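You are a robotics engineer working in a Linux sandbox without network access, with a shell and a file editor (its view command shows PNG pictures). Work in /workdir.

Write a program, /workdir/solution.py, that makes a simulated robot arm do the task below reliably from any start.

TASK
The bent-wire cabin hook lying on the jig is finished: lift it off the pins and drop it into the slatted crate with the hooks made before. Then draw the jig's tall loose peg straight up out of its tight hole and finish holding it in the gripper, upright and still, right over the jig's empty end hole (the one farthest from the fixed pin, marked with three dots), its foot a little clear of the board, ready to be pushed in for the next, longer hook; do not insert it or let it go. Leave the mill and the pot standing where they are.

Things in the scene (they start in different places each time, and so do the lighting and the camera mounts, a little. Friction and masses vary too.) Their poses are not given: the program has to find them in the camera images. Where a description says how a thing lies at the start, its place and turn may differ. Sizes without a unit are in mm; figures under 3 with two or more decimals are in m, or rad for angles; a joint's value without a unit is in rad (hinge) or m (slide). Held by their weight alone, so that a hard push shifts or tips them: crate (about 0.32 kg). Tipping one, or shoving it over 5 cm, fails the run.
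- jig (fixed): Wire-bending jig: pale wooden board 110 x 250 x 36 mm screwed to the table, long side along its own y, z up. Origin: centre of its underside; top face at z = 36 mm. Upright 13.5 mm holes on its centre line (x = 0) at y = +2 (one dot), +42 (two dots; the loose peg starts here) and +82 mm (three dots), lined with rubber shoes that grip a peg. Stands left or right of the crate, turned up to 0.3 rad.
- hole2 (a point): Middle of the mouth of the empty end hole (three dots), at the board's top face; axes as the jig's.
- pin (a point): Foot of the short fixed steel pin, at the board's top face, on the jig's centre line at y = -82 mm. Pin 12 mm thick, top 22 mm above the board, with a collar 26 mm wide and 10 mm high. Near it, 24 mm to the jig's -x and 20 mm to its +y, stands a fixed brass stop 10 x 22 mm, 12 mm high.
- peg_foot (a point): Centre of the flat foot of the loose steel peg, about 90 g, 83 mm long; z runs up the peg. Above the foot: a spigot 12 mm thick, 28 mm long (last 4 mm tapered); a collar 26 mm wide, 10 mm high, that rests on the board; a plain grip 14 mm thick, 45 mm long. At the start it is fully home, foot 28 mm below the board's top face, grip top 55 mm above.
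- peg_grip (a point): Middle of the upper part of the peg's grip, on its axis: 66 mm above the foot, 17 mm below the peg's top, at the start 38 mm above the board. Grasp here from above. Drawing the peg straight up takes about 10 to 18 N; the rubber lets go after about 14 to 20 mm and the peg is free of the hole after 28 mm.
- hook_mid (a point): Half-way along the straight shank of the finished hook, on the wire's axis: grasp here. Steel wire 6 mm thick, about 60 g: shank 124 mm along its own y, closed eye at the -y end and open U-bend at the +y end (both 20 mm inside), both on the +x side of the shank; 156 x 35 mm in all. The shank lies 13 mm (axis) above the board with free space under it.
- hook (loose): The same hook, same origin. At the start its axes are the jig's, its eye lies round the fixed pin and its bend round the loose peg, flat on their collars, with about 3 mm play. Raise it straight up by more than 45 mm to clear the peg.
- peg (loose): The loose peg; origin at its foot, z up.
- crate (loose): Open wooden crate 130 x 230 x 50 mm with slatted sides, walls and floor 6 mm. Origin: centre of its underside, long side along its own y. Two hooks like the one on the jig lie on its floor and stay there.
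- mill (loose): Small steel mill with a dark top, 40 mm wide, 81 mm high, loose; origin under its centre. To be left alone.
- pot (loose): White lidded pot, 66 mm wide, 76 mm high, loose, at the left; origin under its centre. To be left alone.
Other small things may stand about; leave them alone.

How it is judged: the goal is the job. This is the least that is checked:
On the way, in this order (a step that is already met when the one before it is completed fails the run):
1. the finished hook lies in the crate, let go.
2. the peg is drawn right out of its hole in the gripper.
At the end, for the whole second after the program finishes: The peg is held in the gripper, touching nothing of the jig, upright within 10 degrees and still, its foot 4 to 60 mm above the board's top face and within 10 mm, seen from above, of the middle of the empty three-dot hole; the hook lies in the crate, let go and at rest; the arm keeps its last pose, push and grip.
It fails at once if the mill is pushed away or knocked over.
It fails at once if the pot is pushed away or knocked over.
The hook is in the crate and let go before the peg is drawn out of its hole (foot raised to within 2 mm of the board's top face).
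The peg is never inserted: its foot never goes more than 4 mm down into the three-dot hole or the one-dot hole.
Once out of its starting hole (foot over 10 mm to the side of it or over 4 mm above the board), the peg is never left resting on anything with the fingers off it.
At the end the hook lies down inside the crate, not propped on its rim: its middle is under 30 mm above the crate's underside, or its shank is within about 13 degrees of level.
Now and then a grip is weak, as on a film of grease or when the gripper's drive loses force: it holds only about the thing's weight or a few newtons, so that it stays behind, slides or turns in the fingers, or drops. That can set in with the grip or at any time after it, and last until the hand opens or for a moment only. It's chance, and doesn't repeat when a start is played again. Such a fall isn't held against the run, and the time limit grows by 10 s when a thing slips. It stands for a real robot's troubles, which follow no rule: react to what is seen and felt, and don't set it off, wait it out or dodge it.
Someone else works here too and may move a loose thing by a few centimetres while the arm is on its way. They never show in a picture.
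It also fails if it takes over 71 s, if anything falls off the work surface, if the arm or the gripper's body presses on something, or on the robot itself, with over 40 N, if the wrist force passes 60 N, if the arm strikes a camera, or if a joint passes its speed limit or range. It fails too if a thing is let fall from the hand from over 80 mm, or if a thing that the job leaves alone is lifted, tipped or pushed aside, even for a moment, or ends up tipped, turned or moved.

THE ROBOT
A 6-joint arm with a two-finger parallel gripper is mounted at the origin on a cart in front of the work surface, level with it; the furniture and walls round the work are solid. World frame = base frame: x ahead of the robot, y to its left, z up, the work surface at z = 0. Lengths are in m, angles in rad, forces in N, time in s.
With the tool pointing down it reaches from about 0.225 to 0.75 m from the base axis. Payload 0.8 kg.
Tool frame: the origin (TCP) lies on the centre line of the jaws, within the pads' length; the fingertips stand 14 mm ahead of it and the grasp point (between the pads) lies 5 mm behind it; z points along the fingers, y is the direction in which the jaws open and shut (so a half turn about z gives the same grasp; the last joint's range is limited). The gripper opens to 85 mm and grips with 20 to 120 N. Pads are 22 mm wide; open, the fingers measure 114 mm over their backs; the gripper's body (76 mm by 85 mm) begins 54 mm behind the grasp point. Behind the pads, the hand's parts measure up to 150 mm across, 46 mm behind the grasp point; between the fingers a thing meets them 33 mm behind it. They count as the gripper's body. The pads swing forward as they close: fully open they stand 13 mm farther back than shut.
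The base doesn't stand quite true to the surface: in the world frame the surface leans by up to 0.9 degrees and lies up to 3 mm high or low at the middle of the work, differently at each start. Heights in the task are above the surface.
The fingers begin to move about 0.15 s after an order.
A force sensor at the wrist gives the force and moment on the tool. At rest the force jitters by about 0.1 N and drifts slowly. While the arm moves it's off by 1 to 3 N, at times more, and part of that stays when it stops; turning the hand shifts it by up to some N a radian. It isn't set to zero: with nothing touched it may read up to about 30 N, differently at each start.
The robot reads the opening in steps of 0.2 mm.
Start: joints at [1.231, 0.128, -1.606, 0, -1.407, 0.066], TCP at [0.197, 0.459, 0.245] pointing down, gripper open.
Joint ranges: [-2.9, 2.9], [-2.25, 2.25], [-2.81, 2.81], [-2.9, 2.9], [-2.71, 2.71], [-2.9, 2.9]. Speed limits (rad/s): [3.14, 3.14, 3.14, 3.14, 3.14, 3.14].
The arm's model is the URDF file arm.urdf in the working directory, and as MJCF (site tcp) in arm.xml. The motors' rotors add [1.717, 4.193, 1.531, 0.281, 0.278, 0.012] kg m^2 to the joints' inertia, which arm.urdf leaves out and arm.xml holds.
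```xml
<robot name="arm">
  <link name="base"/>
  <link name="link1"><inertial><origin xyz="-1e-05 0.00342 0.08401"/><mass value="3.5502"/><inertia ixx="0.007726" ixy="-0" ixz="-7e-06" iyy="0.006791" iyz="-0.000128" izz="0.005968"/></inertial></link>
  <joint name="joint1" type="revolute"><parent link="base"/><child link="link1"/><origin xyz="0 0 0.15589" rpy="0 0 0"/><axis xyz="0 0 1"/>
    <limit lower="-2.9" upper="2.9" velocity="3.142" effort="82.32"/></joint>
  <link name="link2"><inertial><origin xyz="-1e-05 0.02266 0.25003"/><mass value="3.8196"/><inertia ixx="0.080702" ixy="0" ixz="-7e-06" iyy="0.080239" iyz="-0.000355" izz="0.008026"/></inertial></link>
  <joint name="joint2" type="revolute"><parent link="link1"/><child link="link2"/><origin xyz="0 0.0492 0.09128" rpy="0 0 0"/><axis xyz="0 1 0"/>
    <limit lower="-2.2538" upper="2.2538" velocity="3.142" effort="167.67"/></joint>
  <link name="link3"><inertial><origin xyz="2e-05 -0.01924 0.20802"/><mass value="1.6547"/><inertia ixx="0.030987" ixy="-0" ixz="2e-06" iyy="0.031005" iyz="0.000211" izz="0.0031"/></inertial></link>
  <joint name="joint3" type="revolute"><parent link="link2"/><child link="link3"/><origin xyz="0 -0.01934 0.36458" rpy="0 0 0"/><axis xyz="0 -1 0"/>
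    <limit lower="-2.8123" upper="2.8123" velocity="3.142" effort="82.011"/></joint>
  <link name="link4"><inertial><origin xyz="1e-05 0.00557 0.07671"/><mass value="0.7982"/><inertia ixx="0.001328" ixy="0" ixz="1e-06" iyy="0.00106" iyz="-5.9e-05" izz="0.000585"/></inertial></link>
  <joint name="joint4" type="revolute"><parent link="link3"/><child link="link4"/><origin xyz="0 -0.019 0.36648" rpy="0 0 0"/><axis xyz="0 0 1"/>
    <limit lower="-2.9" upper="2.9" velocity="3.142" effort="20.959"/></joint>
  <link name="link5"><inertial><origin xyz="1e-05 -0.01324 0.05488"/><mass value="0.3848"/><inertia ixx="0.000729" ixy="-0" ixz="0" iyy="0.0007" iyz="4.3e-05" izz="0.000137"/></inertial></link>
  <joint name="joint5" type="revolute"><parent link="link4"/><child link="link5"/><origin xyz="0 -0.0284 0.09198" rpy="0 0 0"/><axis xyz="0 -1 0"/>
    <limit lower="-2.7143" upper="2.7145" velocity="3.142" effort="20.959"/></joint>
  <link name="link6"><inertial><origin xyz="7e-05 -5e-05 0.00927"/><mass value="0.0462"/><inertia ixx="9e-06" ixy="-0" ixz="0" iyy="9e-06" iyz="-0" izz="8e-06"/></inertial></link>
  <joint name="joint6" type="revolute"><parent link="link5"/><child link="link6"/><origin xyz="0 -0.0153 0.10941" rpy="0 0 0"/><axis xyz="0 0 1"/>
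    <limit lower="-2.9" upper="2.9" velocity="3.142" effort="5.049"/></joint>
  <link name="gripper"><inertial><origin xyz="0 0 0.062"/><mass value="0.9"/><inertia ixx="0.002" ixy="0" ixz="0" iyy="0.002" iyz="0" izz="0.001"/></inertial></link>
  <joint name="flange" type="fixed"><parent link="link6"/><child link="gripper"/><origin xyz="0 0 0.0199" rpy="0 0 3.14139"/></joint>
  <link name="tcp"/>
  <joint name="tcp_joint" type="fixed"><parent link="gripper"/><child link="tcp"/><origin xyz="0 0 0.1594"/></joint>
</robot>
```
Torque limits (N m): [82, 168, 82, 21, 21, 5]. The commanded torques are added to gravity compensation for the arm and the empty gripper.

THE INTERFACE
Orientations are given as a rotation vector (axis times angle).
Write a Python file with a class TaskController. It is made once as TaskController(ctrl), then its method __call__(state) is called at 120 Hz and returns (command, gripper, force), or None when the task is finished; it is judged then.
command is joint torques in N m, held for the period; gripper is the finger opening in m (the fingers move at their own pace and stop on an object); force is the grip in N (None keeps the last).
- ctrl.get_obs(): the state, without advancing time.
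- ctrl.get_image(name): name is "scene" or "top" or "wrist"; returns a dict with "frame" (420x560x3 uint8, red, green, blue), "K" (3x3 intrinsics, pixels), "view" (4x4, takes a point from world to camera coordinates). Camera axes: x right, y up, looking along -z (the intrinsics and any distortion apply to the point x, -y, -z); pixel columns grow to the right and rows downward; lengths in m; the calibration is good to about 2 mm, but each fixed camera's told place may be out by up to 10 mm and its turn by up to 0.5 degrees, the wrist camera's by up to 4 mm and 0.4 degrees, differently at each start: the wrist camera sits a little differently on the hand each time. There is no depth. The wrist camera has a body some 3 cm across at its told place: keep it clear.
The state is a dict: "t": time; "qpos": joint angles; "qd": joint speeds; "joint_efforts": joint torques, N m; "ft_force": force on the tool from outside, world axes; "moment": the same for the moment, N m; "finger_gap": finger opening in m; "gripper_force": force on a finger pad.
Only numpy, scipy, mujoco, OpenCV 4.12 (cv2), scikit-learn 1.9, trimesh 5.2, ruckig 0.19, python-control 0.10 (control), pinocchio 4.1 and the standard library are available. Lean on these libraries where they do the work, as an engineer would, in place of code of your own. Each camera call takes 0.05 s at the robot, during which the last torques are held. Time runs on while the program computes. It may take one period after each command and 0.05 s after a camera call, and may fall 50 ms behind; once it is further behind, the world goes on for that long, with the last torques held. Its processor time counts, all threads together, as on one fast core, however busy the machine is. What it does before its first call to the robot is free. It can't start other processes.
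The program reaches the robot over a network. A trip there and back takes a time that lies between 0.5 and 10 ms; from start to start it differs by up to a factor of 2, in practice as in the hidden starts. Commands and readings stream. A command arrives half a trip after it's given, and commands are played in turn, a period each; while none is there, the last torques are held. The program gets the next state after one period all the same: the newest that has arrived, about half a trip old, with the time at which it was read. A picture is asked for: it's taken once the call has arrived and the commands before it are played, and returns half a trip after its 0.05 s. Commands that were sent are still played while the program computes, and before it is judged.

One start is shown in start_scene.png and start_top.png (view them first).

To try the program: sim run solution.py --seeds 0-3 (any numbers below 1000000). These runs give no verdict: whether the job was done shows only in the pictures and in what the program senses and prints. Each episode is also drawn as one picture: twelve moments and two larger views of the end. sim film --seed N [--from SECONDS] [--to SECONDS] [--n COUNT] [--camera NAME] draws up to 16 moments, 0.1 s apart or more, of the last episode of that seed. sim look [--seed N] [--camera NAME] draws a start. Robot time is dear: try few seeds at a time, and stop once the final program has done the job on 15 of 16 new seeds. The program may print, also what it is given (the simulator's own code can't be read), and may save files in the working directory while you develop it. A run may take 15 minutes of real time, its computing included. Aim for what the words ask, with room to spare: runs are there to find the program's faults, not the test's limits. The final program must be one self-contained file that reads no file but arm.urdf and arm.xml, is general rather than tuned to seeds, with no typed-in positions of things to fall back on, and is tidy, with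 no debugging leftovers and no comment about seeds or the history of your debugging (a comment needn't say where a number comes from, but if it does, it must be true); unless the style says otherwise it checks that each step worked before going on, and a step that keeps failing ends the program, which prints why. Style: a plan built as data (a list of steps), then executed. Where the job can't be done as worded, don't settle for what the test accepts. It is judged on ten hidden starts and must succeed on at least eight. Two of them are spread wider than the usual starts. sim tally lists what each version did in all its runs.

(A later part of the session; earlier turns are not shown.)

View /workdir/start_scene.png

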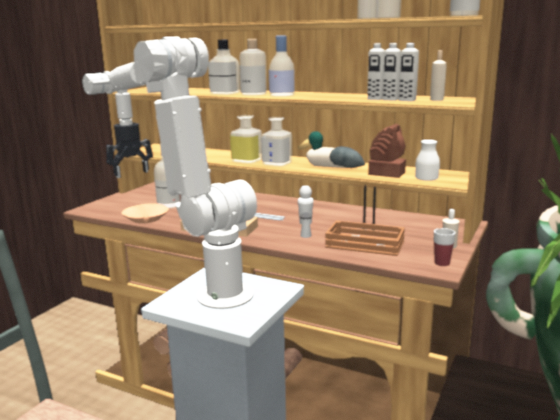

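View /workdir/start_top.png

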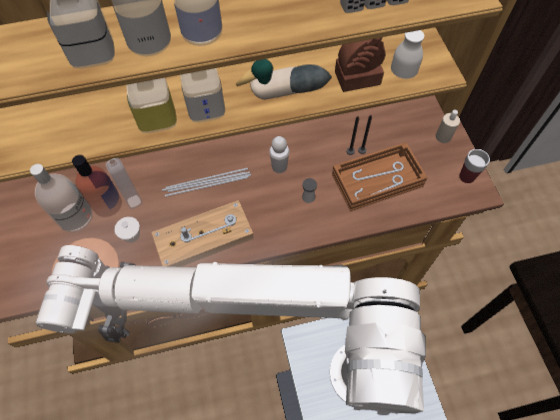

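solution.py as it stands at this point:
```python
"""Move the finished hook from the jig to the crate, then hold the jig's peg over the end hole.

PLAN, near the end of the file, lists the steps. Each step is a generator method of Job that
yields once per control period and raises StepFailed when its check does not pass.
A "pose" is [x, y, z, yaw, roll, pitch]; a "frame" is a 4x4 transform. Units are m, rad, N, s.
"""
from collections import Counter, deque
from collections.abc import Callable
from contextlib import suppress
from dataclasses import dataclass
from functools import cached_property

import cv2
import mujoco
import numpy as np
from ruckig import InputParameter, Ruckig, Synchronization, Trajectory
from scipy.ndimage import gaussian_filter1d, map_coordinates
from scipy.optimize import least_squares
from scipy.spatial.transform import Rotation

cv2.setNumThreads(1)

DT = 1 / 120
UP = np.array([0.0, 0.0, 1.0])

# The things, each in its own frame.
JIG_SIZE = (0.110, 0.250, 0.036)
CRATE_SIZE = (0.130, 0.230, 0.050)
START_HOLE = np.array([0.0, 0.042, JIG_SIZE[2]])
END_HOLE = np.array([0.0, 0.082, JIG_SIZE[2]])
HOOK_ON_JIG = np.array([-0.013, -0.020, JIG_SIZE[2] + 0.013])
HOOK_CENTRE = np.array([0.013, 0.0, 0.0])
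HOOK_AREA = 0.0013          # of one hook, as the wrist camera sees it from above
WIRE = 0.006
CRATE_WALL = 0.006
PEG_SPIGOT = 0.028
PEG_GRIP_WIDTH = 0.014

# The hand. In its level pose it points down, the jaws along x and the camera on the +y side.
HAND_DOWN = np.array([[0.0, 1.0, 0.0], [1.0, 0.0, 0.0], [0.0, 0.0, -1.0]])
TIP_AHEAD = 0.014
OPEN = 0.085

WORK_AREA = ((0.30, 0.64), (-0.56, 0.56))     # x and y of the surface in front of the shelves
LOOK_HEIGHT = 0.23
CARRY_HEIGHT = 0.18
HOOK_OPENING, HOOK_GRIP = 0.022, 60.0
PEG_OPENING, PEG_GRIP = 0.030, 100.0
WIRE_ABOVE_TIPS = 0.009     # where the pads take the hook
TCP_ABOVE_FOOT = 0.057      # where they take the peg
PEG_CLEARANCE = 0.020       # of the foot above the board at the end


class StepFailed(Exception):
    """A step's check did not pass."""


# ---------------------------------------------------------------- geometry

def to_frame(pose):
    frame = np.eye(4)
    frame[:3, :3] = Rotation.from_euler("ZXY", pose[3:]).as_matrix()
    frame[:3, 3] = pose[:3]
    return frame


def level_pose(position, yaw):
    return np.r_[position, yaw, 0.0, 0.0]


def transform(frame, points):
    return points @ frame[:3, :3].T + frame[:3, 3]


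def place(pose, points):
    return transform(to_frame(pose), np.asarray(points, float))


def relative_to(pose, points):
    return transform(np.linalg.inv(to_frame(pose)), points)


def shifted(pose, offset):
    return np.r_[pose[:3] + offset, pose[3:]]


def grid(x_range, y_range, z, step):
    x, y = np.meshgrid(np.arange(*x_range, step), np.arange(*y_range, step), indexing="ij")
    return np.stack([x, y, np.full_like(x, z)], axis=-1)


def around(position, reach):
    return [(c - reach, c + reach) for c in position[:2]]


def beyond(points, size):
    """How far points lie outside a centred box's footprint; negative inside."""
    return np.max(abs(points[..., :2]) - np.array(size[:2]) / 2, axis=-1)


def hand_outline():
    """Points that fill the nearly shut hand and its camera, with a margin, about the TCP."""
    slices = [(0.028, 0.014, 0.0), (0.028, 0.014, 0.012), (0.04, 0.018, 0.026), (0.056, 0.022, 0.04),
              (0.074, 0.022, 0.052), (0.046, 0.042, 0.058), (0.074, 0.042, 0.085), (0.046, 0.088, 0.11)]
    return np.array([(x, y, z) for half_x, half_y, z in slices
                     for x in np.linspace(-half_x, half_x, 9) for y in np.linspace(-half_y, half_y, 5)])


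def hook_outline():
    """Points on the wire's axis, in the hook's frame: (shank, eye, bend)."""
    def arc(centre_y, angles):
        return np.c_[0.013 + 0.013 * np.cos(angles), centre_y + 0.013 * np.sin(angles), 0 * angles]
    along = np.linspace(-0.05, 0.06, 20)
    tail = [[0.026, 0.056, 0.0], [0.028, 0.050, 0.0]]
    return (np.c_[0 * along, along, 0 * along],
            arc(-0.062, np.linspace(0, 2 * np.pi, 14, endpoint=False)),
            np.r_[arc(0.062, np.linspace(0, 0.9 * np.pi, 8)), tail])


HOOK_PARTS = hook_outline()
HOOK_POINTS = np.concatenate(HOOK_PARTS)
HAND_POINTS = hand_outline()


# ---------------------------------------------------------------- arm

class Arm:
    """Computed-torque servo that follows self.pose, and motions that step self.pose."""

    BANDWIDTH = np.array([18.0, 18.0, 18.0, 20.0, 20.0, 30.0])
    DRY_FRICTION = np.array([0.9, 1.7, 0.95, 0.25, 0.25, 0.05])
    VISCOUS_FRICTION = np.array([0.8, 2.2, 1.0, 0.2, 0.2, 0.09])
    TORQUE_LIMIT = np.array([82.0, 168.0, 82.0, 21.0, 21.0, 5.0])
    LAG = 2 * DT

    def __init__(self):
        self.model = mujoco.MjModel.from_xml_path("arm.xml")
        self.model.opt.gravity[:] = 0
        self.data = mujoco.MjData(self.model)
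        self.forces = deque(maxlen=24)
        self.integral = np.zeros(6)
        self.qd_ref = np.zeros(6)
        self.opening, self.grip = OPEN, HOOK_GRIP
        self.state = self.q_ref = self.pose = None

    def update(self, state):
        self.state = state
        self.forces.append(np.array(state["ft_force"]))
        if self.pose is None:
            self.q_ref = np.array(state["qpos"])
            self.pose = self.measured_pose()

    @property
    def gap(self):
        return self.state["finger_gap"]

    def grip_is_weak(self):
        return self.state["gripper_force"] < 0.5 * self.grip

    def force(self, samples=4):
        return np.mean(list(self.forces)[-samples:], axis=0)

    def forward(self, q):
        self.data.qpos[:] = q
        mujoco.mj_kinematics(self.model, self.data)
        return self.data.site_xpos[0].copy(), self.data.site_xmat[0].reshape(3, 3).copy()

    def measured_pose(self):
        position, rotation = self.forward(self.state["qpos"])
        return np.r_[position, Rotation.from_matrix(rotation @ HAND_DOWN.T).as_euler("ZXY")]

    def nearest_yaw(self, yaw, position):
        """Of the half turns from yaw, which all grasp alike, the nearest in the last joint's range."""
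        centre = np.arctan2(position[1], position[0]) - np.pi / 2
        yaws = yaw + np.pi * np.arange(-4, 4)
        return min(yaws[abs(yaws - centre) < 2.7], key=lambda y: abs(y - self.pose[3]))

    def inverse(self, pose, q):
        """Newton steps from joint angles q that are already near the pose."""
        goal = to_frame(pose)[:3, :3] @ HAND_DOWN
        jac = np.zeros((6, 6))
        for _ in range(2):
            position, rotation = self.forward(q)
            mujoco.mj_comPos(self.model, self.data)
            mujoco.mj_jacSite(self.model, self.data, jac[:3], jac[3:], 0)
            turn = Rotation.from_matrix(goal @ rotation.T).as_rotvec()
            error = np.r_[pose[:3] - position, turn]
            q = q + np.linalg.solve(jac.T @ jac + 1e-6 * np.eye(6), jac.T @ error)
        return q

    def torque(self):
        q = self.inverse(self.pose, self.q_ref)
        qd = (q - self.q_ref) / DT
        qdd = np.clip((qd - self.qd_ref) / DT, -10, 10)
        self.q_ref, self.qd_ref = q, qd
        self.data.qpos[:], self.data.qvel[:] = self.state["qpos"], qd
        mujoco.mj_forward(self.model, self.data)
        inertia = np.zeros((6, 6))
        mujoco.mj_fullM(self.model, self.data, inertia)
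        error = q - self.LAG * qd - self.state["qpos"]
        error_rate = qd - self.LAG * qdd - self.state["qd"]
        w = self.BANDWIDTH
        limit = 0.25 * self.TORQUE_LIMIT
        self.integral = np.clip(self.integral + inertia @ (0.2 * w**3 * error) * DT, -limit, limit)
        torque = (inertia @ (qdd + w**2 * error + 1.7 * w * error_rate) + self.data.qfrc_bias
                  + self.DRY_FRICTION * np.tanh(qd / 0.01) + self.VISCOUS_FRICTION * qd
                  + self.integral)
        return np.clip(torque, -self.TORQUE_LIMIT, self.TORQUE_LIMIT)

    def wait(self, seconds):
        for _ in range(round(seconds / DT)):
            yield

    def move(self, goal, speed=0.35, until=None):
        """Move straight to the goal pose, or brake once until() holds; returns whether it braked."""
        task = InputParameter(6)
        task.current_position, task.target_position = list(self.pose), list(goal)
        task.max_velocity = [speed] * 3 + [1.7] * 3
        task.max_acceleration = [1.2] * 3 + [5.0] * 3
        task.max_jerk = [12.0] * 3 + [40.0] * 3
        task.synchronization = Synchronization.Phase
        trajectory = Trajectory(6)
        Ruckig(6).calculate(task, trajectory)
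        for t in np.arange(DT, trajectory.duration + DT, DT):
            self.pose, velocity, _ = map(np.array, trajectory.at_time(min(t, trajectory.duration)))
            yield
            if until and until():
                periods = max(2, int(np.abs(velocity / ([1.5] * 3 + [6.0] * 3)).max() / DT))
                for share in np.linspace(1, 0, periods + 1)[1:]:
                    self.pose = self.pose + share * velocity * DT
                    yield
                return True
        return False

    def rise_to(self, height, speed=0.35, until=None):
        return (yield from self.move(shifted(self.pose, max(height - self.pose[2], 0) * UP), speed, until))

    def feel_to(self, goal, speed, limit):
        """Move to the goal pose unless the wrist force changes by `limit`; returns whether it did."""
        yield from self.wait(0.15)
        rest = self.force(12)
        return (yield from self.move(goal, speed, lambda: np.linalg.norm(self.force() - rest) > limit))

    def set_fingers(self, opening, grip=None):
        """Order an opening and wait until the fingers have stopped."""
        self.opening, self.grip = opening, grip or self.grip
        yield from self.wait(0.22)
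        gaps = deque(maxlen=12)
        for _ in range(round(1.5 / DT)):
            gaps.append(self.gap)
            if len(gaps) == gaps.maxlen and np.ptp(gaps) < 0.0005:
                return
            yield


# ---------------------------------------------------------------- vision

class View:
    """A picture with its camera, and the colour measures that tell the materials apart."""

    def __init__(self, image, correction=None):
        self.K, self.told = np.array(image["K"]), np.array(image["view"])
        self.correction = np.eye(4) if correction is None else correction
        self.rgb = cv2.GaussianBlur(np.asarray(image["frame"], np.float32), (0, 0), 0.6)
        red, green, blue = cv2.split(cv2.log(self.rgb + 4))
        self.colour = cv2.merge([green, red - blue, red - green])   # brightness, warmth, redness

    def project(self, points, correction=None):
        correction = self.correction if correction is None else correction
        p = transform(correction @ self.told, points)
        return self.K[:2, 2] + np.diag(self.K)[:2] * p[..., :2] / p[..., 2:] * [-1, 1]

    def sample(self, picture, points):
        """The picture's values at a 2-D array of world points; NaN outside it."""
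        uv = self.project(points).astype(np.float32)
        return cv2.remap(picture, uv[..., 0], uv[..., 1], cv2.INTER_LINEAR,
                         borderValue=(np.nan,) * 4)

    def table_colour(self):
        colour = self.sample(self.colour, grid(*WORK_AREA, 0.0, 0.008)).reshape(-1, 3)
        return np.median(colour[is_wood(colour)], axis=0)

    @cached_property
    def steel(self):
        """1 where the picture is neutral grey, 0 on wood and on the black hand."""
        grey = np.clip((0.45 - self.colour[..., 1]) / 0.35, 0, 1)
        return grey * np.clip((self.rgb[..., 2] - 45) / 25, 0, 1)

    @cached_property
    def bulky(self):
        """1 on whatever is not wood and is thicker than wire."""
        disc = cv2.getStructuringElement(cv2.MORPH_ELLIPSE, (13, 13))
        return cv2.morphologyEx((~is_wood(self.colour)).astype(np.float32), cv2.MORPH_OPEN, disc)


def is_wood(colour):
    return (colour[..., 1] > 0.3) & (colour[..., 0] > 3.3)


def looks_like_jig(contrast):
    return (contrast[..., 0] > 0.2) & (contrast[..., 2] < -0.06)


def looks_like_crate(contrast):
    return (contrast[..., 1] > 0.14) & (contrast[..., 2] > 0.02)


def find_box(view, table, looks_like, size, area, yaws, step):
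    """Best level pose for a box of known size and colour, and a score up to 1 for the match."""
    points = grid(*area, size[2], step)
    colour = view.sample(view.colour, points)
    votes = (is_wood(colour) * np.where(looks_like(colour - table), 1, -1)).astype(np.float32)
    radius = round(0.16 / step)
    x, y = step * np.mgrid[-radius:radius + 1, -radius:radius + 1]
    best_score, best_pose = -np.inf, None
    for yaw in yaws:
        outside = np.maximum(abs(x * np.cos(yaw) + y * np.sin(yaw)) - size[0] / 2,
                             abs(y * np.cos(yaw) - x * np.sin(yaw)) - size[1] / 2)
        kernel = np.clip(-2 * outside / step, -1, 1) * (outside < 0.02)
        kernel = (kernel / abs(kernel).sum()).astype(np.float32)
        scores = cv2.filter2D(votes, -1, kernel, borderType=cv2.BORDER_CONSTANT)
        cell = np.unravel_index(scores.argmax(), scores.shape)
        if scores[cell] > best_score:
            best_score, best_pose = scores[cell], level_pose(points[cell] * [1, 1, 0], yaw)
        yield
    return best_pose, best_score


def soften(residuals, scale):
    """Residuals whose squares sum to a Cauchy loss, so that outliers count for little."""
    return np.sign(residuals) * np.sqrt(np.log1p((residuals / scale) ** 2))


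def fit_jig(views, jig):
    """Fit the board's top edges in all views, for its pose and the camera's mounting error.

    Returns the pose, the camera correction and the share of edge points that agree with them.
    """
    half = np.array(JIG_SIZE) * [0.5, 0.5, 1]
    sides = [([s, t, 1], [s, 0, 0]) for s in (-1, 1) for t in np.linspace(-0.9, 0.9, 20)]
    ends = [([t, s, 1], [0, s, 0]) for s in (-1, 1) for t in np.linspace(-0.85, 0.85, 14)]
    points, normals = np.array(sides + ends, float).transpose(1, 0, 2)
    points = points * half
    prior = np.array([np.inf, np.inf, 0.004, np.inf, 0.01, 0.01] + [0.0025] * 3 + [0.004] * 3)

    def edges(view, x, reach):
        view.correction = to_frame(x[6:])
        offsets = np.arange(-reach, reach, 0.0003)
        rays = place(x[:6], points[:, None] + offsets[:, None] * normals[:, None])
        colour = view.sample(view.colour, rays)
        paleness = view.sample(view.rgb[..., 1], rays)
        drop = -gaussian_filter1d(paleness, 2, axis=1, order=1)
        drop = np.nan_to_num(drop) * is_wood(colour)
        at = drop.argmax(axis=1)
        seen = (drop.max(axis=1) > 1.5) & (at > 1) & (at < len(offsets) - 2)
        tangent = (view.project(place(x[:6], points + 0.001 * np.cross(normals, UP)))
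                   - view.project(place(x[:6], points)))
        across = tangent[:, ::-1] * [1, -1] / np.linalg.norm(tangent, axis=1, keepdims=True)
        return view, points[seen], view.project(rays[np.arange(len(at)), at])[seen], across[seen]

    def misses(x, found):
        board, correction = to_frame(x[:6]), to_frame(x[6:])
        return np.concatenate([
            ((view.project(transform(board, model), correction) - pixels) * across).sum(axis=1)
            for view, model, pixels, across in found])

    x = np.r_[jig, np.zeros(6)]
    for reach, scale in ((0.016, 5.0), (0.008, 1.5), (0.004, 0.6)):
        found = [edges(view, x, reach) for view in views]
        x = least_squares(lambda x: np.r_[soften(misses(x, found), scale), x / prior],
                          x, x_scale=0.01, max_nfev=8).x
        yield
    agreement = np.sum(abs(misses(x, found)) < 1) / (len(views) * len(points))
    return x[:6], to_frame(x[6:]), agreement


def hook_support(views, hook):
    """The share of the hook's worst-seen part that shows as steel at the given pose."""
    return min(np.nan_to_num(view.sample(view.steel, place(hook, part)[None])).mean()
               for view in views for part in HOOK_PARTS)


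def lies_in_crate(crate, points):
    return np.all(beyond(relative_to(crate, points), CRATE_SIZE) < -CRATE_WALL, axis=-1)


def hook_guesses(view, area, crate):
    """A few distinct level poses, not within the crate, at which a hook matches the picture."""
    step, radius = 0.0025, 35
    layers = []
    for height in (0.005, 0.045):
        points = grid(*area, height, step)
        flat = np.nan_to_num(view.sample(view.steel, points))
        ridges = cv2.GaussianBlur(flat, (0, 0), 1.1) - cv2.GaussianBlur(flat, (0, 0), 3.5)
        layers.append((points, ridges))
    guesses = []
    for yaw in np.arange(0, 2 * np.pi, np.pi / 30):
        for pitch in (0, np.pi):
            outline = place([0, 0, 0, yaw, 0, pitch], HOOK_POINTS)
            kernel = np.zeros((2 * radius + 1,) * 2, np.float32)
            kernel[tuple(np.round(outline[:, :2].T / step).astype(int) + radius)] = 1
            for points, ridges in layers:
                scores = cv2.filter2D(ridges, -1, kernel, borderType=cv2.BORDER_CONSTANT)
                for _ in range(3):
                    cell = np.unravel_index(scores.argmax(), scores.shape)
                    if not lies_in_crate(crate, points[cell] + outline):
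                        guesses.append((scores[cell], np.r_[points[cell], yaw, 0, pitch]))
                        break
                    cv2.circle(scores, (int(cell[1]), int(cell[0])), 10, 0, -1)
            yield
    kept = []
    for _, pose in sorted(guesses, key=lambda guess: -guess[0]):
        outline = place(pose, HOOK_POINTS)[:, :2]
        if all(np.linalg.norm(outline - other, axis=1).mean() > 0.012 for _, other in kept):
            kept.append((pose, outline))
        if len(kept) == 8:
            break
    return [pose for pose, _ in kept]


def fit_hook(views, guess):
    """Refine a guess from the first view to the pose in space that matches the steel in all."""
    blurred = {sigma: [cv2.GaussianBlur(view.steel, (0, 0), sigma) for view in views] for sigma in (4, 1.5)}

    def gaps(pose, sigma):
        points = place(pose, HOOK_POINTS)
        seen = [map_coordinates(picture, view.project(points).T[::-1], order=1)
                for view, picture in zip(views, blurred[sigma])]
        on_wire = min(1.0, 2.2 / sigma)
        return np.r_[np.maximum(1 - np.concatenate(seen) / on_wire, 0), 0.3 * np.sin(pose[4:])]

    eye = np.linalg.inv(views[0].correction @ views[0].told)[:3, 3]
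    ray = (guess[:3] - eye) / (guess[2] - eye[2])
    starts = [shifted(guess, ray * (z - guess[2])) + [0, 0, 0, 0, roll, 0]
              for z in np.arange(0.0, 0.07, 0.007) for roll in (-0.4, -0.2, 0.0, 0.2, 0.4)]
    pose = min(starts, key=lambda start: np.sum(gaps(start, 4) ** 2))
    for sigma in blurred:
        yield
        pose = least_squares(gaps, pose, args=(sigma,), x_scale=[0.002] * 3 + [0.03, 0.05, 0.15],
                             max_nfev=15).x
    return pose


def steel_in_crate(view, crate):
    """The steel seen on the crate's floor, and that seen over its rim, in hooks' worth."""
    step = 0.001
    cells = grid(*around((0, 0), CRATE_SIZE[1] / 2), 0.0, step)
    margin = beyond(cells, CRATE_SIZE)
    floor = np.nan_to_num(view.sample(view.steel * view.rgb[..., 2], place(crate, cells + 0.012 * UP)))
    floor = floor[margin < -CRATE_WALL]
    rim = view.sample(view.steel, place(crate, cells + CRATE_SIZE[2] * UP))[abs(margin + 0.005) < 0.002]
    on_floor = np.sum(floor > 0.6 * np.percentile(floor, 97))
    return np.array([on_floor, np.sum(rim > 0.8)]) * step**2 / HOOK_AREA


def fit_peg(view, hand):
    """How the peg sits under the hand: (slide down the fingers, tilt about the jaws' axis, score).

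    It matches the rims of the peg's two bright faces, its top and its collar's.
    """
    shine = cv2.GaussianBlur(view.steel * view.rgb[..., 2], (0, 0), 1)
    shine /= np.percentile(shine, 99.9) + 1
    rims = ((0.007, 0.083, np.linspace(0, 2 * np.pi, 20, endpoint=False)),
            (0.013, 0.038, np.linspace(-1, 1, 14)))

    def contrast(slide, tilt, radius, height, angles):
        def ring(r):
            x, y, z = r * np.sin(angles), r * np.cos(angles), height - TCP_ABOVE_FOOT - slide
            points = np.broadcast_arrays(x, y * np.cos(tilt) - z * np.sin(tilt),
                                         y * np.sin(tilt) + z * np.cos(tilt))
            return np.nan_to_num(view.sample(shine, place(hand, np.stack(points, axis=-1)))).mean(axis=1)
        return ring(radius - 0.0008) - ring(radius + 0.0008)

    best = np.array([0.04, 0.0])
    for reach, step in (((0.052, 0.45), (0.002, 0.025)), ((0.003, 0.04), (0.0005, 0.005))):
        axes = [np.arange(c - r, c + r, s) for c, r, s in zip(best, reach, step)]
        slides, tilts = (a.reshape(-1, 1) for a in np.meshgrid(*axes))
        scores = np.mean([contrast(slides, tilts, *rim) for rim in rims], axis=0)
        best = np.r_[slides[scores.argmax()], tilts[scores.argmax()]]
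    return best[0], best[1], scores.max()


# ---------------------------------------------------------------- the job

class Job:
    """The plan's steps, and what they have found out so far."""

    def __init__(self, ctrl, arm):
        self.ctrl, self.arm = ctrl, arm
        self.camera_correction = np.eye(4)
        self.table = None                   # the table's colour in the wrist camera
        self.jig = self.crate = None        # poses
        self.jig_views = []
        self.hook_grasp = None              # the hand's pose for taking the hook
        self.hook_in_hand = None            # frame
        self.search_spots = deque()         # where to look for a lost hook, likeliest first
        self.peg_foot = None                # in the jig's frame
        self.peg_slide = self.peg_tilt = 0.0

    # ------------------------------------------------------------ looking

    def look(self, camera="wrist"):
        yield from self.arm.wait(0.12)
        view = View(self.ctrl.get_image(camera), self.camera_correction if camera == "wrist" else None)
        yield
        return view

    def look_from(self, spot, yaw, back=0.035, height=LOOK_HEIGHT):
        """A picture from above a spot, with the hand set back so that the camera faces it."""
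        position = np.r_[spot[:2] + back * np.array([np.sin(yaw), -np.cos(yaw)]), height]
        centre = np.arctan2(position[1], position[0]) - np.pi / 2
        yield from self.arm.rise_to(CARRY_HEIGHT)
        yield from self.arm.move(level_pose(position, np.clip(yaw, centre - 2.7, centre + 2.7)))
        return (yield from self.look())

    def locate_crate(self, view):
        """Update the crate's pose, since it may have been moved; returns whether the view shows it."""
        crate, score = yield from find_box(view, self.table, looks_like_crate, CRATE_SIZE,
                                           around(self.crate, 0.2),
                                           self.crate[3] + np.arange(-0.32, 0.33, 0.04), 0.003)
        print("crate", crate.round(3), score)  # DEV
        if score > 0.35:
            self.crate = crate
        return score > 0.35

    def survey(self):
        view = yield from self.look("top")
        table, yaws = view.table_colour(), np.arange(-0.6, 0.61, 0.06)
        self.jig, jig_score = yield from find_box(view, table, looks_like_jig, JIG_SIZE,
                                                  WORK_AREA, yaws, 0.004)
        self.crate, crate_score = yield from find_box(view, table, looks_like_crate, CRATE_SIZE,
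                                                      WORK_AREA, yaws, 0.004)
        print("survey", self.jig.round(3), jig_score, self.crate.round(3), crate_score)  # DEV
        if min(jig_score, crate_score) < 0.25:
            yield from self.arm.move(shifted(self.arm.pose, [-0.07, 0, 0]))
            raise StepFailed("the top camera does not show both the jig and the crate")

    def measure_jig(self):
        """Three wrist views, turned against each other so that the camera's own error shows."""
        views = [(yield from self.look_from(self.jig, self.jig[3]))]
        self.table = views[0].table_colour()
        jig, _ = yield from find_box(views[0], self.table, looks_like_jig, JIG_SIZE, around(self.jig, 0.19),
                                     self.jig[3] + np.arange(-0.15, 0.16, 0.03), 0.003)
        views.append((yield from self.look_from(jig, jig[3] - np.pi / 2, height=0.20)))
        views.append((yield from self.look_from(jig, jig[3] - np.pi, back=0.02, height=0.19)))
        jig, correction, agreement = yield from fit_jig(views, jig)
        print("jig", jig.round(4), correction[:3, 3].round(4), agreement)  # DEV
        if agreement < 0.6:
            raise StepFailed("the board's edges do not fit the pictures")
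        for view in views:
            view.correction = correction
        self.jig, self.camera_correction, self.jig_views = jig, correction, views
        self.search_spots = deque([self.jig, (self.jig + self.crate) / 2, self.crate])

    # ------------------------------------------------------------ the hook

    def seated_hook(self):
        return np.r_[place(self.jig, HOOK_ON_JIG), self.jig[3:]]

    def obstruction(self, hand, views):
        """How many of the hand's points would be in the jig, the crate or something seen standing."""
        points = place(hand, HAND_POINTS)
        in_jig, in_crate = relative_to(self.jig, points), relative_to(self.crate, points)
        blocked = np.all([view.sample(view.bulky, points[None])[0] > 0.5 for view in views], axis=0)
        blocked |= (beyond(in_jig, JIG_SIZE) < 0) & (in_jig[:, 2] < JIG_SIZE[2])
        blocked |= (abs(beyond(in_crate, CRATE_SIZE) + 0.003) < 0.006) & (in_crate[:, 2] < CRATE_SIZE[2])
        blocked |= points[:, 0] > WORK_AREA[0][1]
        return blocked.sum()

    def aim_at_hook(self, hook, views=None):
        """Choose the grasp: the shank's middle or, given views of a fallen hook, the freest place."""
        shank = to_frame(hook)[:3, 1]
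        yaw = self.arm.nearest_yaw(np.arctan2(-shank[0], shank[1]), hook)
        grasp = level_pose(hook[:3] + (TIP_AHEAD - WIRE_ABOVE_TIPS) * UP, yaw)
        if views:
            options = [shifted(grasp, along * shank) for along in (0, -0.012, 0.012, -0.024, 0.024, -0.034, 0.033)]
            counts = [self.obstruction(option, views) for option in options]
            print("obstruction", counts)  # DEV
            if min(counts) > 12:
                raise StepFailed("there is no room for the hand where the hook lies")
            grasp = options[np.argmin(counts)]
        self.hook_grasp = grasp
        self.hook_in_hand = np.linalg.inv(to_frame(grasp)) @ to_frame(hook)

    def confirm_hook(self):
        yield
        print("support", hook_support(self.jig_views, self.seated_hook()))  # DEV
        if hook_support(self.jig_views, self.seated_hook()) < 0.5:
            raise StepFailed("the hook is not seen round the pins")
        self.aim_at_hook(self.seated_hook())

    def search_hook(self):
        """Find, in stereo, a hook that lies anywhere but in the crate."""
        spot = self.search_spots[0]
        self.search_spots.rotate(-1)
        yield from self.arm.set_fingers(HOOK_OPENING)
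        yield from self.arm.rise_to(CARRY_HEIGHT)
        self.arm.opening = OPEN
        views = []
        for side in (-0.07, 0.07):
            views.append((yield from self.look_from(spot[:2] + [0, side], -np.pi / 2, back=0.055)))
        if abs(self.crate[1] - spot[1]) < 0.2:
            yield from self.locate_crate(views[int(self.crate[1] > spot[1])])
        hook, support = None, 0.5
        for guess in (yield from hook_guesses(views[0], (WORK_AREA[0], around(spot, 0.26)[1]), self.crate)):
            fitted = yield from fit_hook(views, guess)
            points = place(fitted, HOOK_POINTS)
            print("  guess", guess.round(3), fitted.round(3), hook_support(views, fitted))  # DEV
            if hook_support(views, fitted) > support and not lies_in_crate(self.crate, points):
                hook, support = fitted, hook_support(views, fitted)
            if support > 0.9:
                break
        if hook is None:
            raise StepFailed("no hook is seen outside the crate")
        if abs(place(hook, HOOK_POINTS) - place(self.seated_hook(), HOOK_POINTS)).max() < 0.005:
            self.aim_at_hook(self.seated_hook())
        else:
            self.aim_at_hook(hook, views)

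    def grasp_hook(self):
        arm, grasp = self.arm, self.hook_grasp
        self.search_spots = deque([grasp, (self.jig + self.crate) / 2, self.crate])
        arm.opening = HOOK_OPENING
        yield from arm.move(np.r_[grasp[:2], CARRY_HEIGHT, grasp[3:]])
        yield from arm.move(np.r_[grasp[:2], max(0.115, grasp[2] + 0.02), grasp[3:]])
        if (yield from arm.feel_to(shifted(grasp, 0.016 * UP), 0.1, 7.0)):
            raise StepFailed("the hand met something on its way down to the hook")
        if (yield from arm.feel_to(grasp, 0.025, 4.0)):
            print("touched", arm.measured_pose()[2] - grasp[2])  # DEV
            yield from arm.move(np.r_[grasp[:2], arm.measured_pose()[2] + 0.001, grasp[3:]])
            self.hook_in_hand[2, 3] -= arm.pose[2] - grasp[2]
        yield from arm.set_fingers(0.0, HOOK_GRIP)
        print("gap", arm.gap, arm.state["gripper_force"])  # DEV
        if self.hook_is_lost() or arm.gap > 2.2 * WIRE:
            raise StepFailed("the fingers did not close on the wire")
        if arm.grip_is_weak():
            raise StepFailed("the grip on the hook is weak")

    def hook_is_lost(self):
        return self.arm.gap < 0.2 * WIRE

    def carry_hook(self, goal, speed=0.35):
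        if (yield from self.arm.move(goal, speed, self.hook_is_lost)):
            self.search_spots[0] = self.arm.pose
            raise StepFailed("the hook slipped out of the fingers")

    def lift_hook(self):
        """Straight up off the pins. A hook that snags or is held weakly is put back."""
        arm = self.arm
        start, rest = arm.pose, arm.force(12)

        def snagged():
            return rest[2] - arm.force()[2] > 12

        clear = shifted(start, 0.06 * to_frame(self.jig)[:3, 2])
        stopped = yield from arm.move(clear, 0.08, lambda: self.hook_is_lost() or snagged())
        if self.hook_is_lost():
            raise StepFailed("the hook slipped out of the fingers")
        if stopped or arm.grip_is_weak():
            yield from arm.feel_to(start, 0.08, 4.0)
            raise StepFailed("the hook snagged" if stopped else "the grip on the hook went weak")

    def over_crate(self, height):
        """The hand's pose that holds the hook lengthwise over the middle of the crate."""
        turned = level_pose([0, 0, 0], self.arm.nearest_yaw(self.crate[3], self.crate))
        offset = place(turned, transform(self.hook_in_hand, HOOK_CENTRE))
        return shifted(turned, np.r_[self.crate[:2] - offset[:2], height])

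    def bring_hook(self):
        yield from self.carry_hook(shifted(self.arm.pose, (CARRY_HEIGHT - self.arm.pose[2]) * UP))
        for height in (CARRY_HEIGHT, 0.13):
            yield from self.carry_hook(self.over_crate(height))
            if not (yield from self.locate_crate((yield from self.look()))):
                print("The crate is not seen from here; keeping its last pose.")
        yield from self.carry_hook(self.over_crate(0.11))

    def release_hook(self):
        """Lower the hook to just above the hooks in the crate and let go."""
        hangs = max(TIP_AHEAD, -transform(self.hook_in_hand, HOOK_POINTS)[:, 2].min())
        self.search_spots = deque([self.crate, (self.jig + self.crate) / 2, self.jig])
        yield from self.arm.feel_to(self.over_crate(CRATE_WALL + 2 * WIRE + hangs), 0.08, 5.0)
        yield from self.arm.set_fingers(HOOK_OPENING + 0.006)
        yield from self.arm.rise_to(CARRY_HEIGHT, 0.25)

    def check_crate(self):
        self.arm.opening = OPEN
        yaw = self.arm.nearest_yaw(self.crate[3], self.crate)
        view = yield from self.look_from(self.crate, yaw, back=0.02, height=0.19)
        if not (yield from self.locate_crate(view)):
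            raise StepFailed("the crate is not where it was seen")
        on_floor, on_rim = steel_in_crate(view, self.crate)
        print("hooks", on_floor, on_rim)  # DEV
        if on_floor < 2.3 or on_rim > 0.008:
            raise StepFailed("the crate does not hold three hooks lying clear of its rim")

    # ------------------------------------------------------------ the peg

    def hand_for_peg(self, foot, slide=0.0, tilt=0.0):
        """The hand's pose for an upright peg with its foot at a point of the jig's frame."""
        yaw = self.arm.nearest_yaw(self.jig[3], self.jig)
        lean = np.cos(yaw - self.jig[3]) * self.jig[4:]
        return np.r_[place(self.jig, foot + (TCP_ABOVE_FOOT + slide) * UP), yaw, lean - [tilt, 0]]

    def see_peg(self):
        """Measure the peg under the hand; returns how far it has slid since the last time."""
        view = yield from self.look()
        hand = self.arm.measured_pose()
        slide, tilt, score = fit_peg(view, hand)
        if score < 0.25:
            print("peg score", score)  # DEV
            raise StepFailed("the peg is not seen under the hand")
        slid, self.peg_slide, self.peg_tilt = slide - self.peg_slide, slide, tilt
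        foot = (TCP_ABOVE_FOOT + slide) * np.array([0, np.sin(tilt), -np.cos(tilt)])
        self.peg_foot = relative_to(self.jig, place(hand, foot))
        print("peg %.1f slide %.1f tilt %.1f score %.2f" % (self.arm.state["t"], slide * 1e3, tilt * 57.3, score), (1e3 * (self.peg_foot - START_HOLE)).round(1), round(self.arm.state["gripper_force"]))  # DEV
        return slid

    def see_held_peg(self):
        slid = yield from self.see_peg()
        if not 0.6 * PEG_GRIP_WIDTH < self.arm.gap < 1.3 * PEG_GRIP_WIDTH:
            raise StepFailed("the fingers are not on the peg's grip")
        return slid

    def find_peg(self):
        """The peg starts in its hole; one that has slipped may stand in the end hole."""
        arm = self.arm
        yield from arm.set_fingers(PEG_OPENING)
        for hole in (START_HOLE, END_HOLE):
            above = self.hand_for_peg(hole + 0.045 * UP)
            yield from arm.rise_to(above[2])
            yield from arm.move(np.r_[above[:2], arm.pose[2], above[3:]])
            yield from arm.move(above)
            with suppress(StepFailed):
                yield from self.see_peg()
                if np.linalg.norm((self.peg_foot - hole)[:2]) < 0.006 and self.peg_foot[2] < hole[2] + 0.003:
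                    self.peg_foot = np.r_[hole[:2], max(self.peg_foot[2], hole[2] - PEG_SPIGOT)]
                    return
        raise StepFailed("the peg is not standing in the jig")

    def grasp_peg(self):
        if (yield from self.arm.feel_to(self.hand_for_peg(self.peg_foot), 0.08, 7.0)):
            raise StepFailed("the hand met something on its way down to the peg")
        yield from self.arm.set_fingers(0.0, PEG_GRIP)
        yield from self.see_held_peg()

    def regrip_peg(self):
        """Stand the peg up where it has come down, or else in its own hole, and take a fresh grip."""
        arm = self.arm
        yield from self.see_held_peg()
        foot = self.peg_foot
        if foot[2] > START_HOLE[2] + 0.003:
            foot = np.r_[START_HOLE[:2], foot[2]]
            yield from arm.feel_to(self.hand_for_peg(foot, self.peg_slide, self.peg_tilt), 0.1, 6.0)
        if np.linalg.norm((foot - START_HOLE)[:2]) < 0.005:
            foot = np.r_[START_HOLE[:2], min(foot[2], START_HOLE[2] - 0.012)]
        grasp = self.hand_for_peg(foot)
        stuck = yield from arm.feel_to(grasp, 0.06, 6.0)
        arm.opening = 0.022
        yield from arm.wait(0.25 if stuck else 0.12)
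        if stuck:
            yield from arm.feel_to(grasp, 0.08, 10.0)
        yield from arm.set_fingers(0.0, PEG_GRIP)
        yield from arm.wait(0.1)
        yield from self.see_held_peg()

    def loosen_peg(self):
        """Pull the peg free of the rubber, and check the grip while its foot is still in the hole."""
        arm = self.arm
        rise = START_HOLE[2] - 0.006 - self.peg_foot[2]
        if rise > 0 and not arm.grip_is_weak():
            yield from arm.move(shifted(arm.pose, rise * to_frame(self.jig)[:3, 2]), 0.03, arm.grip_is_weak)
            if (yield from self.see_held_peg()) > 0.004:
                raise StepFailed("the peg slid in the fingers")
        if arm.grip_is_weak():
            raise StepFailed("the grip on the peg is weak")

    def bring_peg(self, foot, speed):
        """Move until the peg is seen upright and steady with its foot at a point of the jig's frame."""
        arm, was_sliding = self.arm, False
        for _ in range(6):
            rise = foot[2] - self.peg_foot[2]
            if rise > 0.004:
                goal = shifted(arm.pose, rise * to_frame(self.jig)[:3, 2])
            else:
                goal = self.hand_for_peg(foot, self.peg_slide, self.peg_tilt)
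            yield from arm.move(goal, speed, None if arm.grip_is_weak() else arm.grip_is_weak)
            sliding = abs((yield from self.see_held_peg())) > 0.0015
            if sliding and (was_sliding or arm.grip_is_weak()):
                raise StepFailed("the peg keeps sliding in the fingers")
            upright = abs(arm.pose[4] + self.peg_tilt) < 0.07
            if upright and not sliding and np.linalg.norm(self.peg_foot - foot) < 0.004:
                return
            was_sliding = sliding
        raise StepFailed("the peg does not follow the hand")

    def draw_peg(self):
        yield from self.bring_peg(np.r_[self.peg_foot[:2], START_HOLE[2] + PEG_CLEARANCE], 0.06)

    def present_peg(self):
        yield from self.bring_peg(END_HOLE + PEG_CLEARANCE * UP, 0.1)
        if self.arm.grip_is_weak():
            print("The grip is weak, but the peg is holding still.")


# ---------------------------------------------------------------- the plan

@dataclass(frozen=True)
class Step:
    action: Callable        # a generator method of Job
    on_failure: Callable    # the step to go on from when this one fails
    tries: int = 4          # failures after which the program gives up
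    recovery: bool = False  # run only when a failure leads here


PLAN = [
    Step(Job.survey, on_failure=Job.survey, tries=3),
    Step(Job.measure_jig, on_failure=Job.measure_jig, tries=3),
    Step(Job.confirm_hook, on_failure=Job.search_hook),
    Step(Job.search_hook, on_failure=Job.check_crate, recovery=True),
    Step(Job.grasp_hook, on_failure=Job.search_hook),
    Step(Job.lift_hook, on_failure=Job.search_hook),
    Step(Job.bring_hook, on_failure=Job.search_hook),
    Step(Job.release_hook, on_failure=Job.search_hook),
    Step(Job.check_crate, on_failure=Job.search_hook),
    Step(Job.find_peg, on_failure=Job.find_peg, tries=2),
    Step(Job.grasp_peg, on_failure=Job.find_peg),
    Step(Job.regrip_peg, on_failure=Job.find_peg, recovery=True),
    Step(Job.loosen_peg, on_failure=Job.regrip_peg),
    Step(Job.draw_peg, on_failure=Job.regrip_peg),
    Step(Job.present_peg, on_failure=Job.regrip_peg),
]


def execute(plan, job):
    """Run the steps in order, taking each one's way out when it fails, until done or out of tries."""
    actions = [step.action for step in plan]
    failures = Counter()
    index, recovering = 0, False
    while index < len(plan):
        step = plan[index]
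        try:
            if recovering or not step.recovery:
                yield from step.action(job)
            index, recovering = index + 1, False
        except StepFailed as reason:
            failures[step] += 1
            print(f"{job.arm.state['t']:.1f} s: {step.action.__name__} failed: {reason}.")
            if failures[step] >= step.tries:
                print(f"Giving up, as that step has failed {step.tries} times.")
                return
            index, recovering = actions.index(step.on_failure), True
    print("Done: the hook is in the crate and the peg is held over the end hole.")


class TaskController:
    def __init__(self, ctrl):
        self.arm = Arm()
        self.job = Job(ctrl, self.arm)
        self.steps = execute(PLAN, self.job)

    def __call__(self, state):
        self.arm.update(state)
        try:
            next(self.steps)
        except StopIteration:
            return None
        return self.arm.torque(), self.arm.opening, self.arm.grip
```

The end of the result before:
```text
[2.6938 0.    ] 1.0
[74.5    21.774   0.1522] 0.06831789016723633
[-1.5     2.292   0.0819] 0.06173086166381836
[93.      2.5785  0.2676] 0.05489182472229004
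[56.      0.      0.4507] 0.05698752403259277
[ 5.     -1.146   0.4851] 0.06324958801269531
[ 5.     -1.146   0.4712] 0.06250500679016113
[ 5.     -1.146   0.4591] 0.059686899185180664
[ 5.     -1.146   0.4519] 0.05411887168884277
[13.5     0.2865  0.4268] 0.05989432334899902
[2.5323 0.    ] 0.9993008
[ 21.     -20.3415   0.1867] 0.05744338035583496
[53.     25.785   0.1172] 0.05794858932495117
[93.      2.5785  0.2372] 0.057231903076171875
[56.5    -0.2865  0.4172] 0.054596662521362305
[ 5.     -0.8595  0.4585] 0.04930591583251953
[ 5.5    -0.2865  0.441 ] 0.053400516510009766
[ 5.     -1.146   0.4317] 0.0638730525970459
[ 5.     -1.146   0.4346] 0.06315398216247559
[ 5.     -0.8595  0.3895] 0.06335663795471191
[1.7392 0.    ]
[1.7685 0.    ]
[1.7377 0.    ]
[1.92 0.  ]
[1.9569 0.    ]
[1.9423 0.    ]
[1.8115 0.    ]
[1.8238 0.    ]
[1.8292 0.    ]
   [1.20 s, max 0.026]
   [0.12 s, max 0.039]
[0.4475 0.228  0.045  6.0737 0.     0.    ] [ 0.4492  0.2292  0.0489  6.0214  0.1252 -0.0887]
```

```bash
cd /workdir; sed -i 's/on_floor < 2.3 /on_floor < 2.25 /' solution.py; cat solution.py dev/wrap.py > dev/run.py; sim run dev/run.py --seeds 2-9 | grep -v drawn
```

```text
seed 2: ran (24.49 s)
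  peaks (forces smoothed over 0.04 s; joint_speed as a share of its limit): {'wrist_N': 19.37, 'joint_speed': 0.56}; upsets: ['crate was moved 19 mm at 10.7 s']
  printed:
    survey [ 0.48   0.248  0.    -0.24   0.     0.   ] 0.86827934 [ 0.468 -0.128  0.    -0.3    0.     0.   ] 0.5648822
    jig [ 4.696e-01  2.463e-01  3.000e-04 -2.469e-01  1.000e-02  1.300e-03] [ 0.0014 -0.0026 -0.0006] 1.0
    support 1.0
    gap 0.00312 58.81540060043335
    crate [ 0.478 -0.136  0.    -0.26   0.     0.   ] 0.57779783
    crate [ 0.479 -0.138  0.    -0.26   0.     0.   ] 0.5075544
    crate [ 0.48  -0.137  0.    -0.26   0.     0.   ] 0.7502297
    hooks 2.5684615384615386 0.0
    peg 18.9 slide 75.5 tilt -0.3 score 0.49 [ -0.1   0.7 -30.9] 0
    peg 20.7 slide 1.0 tilt -0.3 score 0.51 [  0.1   0.1 -28.9] 97
    peg 21.7 slide 0.5 tilt -0.3 score 0.50 [ 0.3  0.8 -3.4] 100
    peg 22.4 slide 1.0 tilt -0.3 score 0.50 [-0.3  0.5 17.2] 100
    peg 23.2 slide 0.5 tilt -0.9 score 0.50 [ 0.  41.  20.6] 100
    Done: the hook is in the crate and the peg is held over the end hole.
    rec 96550_21867
seed 3: ran (28.24 s)
  peaks (forces smoothed over 0.04 s; joint_speed as a share of its limit): {'wrist_N': 19.92, 'joint_speed': 0.55}; upsets: ['crate was moved 25 mm at 1.2 s']
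  printed:
    survey [ 0.512 -0.284  0.     0.06   0.     0.   ] 0.87298995 [ 0.444  0.272  0.    -0.24   0.     0.   ] 0.4901341
    jig [ 0.5097 -0.2755 -0.0015  0.0487  0.0046 -0.0086] [ 0.0011  0.0009 -0.0003] 1.0
    support 1.0
    gap 0.002925 58.875852227211
    crate [ 0.43   0.303  0.    -0.2    0.     0.   ] 0.4393714
    crate [ 0.428  0.301  0.    -0.2    0.     0.   ] 0.42779997
    crate [ 0.429  0.302  0.    -0.2    0.     0.   ] 0.66833305
    hooks 2.6223076923076922 0.0
    peg 21.4 slide 75.0 tilt -0.3 score 0.46 [ -0.1   0.5 -30.4] 0
    peg 23.2 slide 1.0 tilt -0.6 score 0.51 [ -0.    0.6 -28.9] 23
    23.2 s: loosen_peg failed: the grip on the peg is weak.
    peg 23.4 slide 1.0 tilt -0.6 score 0.51 [ -0.    0.6 -28.9] 11
    peg 24.4 slide 0.5 tilt -0.9 score 0.51 [  0.1   0.8 -28.8] 97
    peg 25.5 slide 0.0 tilt -1.1 score 0.49 [ 0.6  1.2 -3.6] 100
    peg 26.2 slide 0.5 tilt -1.1 score 0.48 [ 0.1  1.4 16.9] 100
    peg 26.9 slide 0.5 tilt -0.9 score 0.50 [-0.1 40.  20.1] 100
    Done: the hook is in the crate and the peg is held over the end hole.
    rec 42223_21886
seed 4: ran (24.49 s)
  peaks (forces smoothed over 0.04 s; joint_speed as a share of its limit): {'wrist_N': 21.3, 'joint_speed': 0.56}
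  printed:
    survey [ 0.472  0.176  0.    -0.24   0.     0.   ] 0.8789821 [ 0.464 -0.164  0.    -0.18   0.     0.   ] 0.60540825
    jig [ 0.4824  0.173  -0.0005 -0.2484 -0.0044  0.006 ] [0.0008 0.0011 0.0001] 1.0
    support 1.0
    gap 0.003315 58.74573290348053
    crate [ 0.486 -0.175  0.    -0.18   0.     0.   ] 0.5425263
    crate [ 0.487 -0.174  0.    -0.18   0.     0.   ] 0.48977867
    crate [ 0.485 -0.173  0.    -0.18   0.     0.   ] 0.828254
    hooks 2.8215384615384616 0.0
    peg 18.8 slide 75.0 tilt 0.0 score 0.43 [ -0.1   0.1 -30.4] 0
    peg 20.6 slide 3.0 tilt 2.9 score 0.46 [  0.2  -2.9 -30.8] 97
    peg 21.7 slide 1.5 tilt 0.3 score 0.44 [ 0.4 -0.3 -2.8] 100
    peg 22.4 slide 2.0 tilt 0.6 score 0.44 [-0.1 -0.6 17.5] 100
    peg 23.2 slide 2.0 tilt 0.6 score 0.44 [ 0.1 40.3 20.1] 100
    Done: the hook is in the crate and the peg is held over the end hole.
    rec 95343_21870
seed 5: ran (27.07 s)
  peaks (forces smoothed over 0.04 s; joint_speed as a share of its limit): {'wrist_N': 20.3, 'joint_speed': 0.55}
  printed:
    survey [ 0.452 -0.264  0.    -0.12   0.     0.   ] 0.86994565 [ 0.456  0.292  0.    -0.24   0.     0.   ] 0.60633653
    jig [ 0.4596 -0.2645 -0.005  -0.132   0.0097  0.0021] [ 0.0021  0.0032 -0.0012] 1.0
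    support 1.0
    gap 0.00312 58.82881164550781
    crate [ 0.463  0.293  0.    -0.28   0.     0.   ] 0.5667042
    crate [ 0.464  0.294  0.    -0.28   0.     0.   ] 0.52468973
    crate [ 0.465  0.298  0.    -0.28   0.     0.   ] 0.81285733
    hooks 2.88 0.0
    peg 21.4 slide 75.0 tilt 0.0 score 0.48 [ -0.   -0.1 -30.4] 0
    peg 23.2 slide 2.0 tilt 0.0 score 0.47 [  0.   -0.  -29.9] 97
    peg 24.3 slide 1.5 tilt 0.0 score 0.47 [ 0.5  0.1 -3.6] 100
    peg 25.0 slide 2.0 tilt 0.3 score 0.46 [-0.  -0.1 17.4] 100
    peg 25.8 slide 2.0 tilt 0.0 score 0.47 [ 0.2 40.2 20.1] 100
    Done: the hook is in the crate and the peg is held over the end hole.
    rec 20979_21879
seed 6: ran (24.44 s)
  peaks (forces smoothed over 0.04 s; joint_speed as a share of its limit): {'wrist_N': 20.42, 'joint_speed': 0.56}
  printed:
    survey [ 0.46   0.248  0.    -0.06   0.     0.   ] 0.8851225 [ 0.472 -0.136  0.    -0.12   0.     0.   ] 0.42350623
    jig [ 0.4603  0.2483  0.0041 -0.0747  0.0019  0.0113] [0.0022 0.0001 0.0017] 1.0
    support 1.0
    gap 0.00312 58.85300695896149
    crate [ 0.47  -0.135  0.    -0.08   0.     0.   ] 0.17653725
    The crate is not seen from here; keeping its last pose.
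    crate [ 0.47  -0.138  0.    -0.08   0.     0.   ] 0.20056844
    The crate is not seen from here; keeping its last pose.
    crate [ 0.47  -0.135  0.    -0.12   0.     0.   ] 0.3799147
    hooks 2.866923076923077 0.0
    peg 18.8 slide 75.0 tilt 0.0 score 0.49 [ -0.    0.  -30.3] 0
    peg 20.6 slide 1.0 tilt -0.6 score 0.47 [  0.2   0.5 -28.8] 97
    peg 21.7 slide 0.0 tilt -1.1 score 0.47 [ 0.2  1.6 -2.9] 100
    peg 22.4 slide 1.0 tilt -0.6 score 0.47 [-0.4  0.9 16.6] 100
    peg 23.1 slide 1.0 tilt -0.6 score 0.47 [ 0.1 40.3 20.1] 100
    Done: the hook is in the crate and the peg is held over the end hole.
    rec 52668_21987
seed 7: ran (25.97 s)
  peaks (forces smoothed over 0.04 s; joint_speed as a share of its limit): {'wrist_N': 20.85, 'joint_speed': 0.55}
  printed:
    survey [ 0.516 -0.176  0.    -0.18   0.     0.   ] 0.87536436 [0.46  0.252 0.    0.18  0.    0.   ] 0.6069125
    jig [ 0.5155 -0.1756 -0.0006 -0.1606  0.0108 -0.0016] [ 0.0001  0.0004 -0.0001] 1.0
    support 1.0
    gap 0.00312 58.847556710243225
    crate [0.461 0.25  0.    0.22  0.    0.   ] 0.5800961
    crate [0.462 0.248 0.    0.18  0.    0.   ] 0.51638037
    crate [0.46  0.252 0.    0.18  0.    0.   ] 0.7871682
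    hooks 2.8923076923076922 0.0
    peg 20.3 slide 76.0 tilt -0.3 score 0.49 [ -0.    0.5 -31.4] 0
    peg 22.1 slide 2.0 tilt -0.3 score 0.52 [  0.2   0.3 -29.9] 97
    peg 23.2 slide 1.5 tilt -0.6 score 0.51 [ 0.4  1.  -3.6] 100
    peg 23.9 slide 2.0 tilt -0.3 score 0.49 [-0.1  0.4 17.4] 100
    peg 24.7 slide 1.5 tilt -0.3 score 0.45 [ 0.4 40.2 20.7] 100
    Done: the hook is in the crate and the peg is held over the end hole.
    rec 25017_21992
seed 8: ran (24.35 s)
  peaks (forces smoothed over 0.04 s; joint_speed as a share of its limit): {'wrist_N': 17.18, 'joint_speed': 0.56}; upsets: ['crate was moved 16 mm at 10.7 s']
  printed:
    survey [0.46  0.208 0.    0.18  0.    0.   ] 0.85304445 [ 0.48  -0.132  0.    -0.06   0.     0.   ] 0.5737251
    jig [ 4.586e-01  2.131e-01  3.000e-04  1.706e-01 -1.300e-03  2.200e-03] [-0.0003 -0.0007 -0.0001] 1.0
    support 1.0
    gap 0.00312 58.830310106277466
    crate [ 0.487 -0.119  0.    -0.06   0.     0.   ] 0.54474247
    crate [ 0.488 -0.118  0.    -0.1    0.     0.   ] 0.5512911
    crate [ 0.489 -0.117  0.    -0.06   0.     0.   ] 0.8074958
    hooks 2.7923076923076926 0.0
    peg 18.7 slide 75.0 tilt 0.0 score 0.47 [ -0.1   0.1 -30.4] 0
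    peg 20.5 slide 1.5 tilt -0.6 score 0.49 [  0.1   0.6 -29.4] 97
    peg 21.6 slide 1.0 tilt -0.6 score 0.49 [ 0.5  0.6 -3.7] 99
    peg 22.3 slide 1.5 tilt -0.6 score 0.48 [-0.   0.4 17.5] 99
    peg 23.1 slide 1.5 tilt -0.3 score 0.48 [ 0.  40.1 20. ] 99
    Done: the hook is in the crate and the peg is held over the end hole.
    rec 98383_22003
seed 9: ran (25.66 s)
  peaks (forces smoothed over 0.04 s; joint_speed as a share of its limit): {'wrist_N': 18.51, 'joint_speed': 0.55}; upsets: ['crate was moved 22 mm at 11.9 s']
  printed:
    survey [ 0.484 -0.136  0.     0.18   0.     0.   ] 0.8693463 [0.472 0.26  0.    0.24  0.    0.   ] 0.6018177
    jig [ 0.4753 -0.1365  0.0011  0.1675 -0.0019  0.0101] [ 0.0022 -0.0001  0.0005] 1.0
    support 1.0
    gap 0.00312 58.84434700012207
    crate [0.446 0.246 0.    0.24  0.    0.   ] 0.48504165
    crate [0.444 0.25  0.    0.24  0.    0.   ] 0.45767778
    crate [0.445 0.248 0.    0.24  0.    0.   ] 0.74289274
    hooks 2.8553846153846156 0.0
    peg 20.0 slide 75.0 tilt -0.3 score 0.44 [ -0.    0.6 -30.4] 0
    peg 21.8 slide 1.5 tilt 0.0 score 0.46 [  0.2   0.2 -29.4] 97
    peg 22.9 slide 1.0 tilt -0.3 score 0.46 [ 0.2 -0.1 -3.8] 99
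    peg 23.6 slide 1.0 tilt -0.6 score 0.42 [-0.2  0.2 18.1] 99
    peg 24.4 slide 1.0 tilt -0.6 score 0.40 [-0.2 40.4 20.1] 99
    Done: the hook is in the crate and the peg is held over the end hole.
    rec 53156_22010
8 run
```

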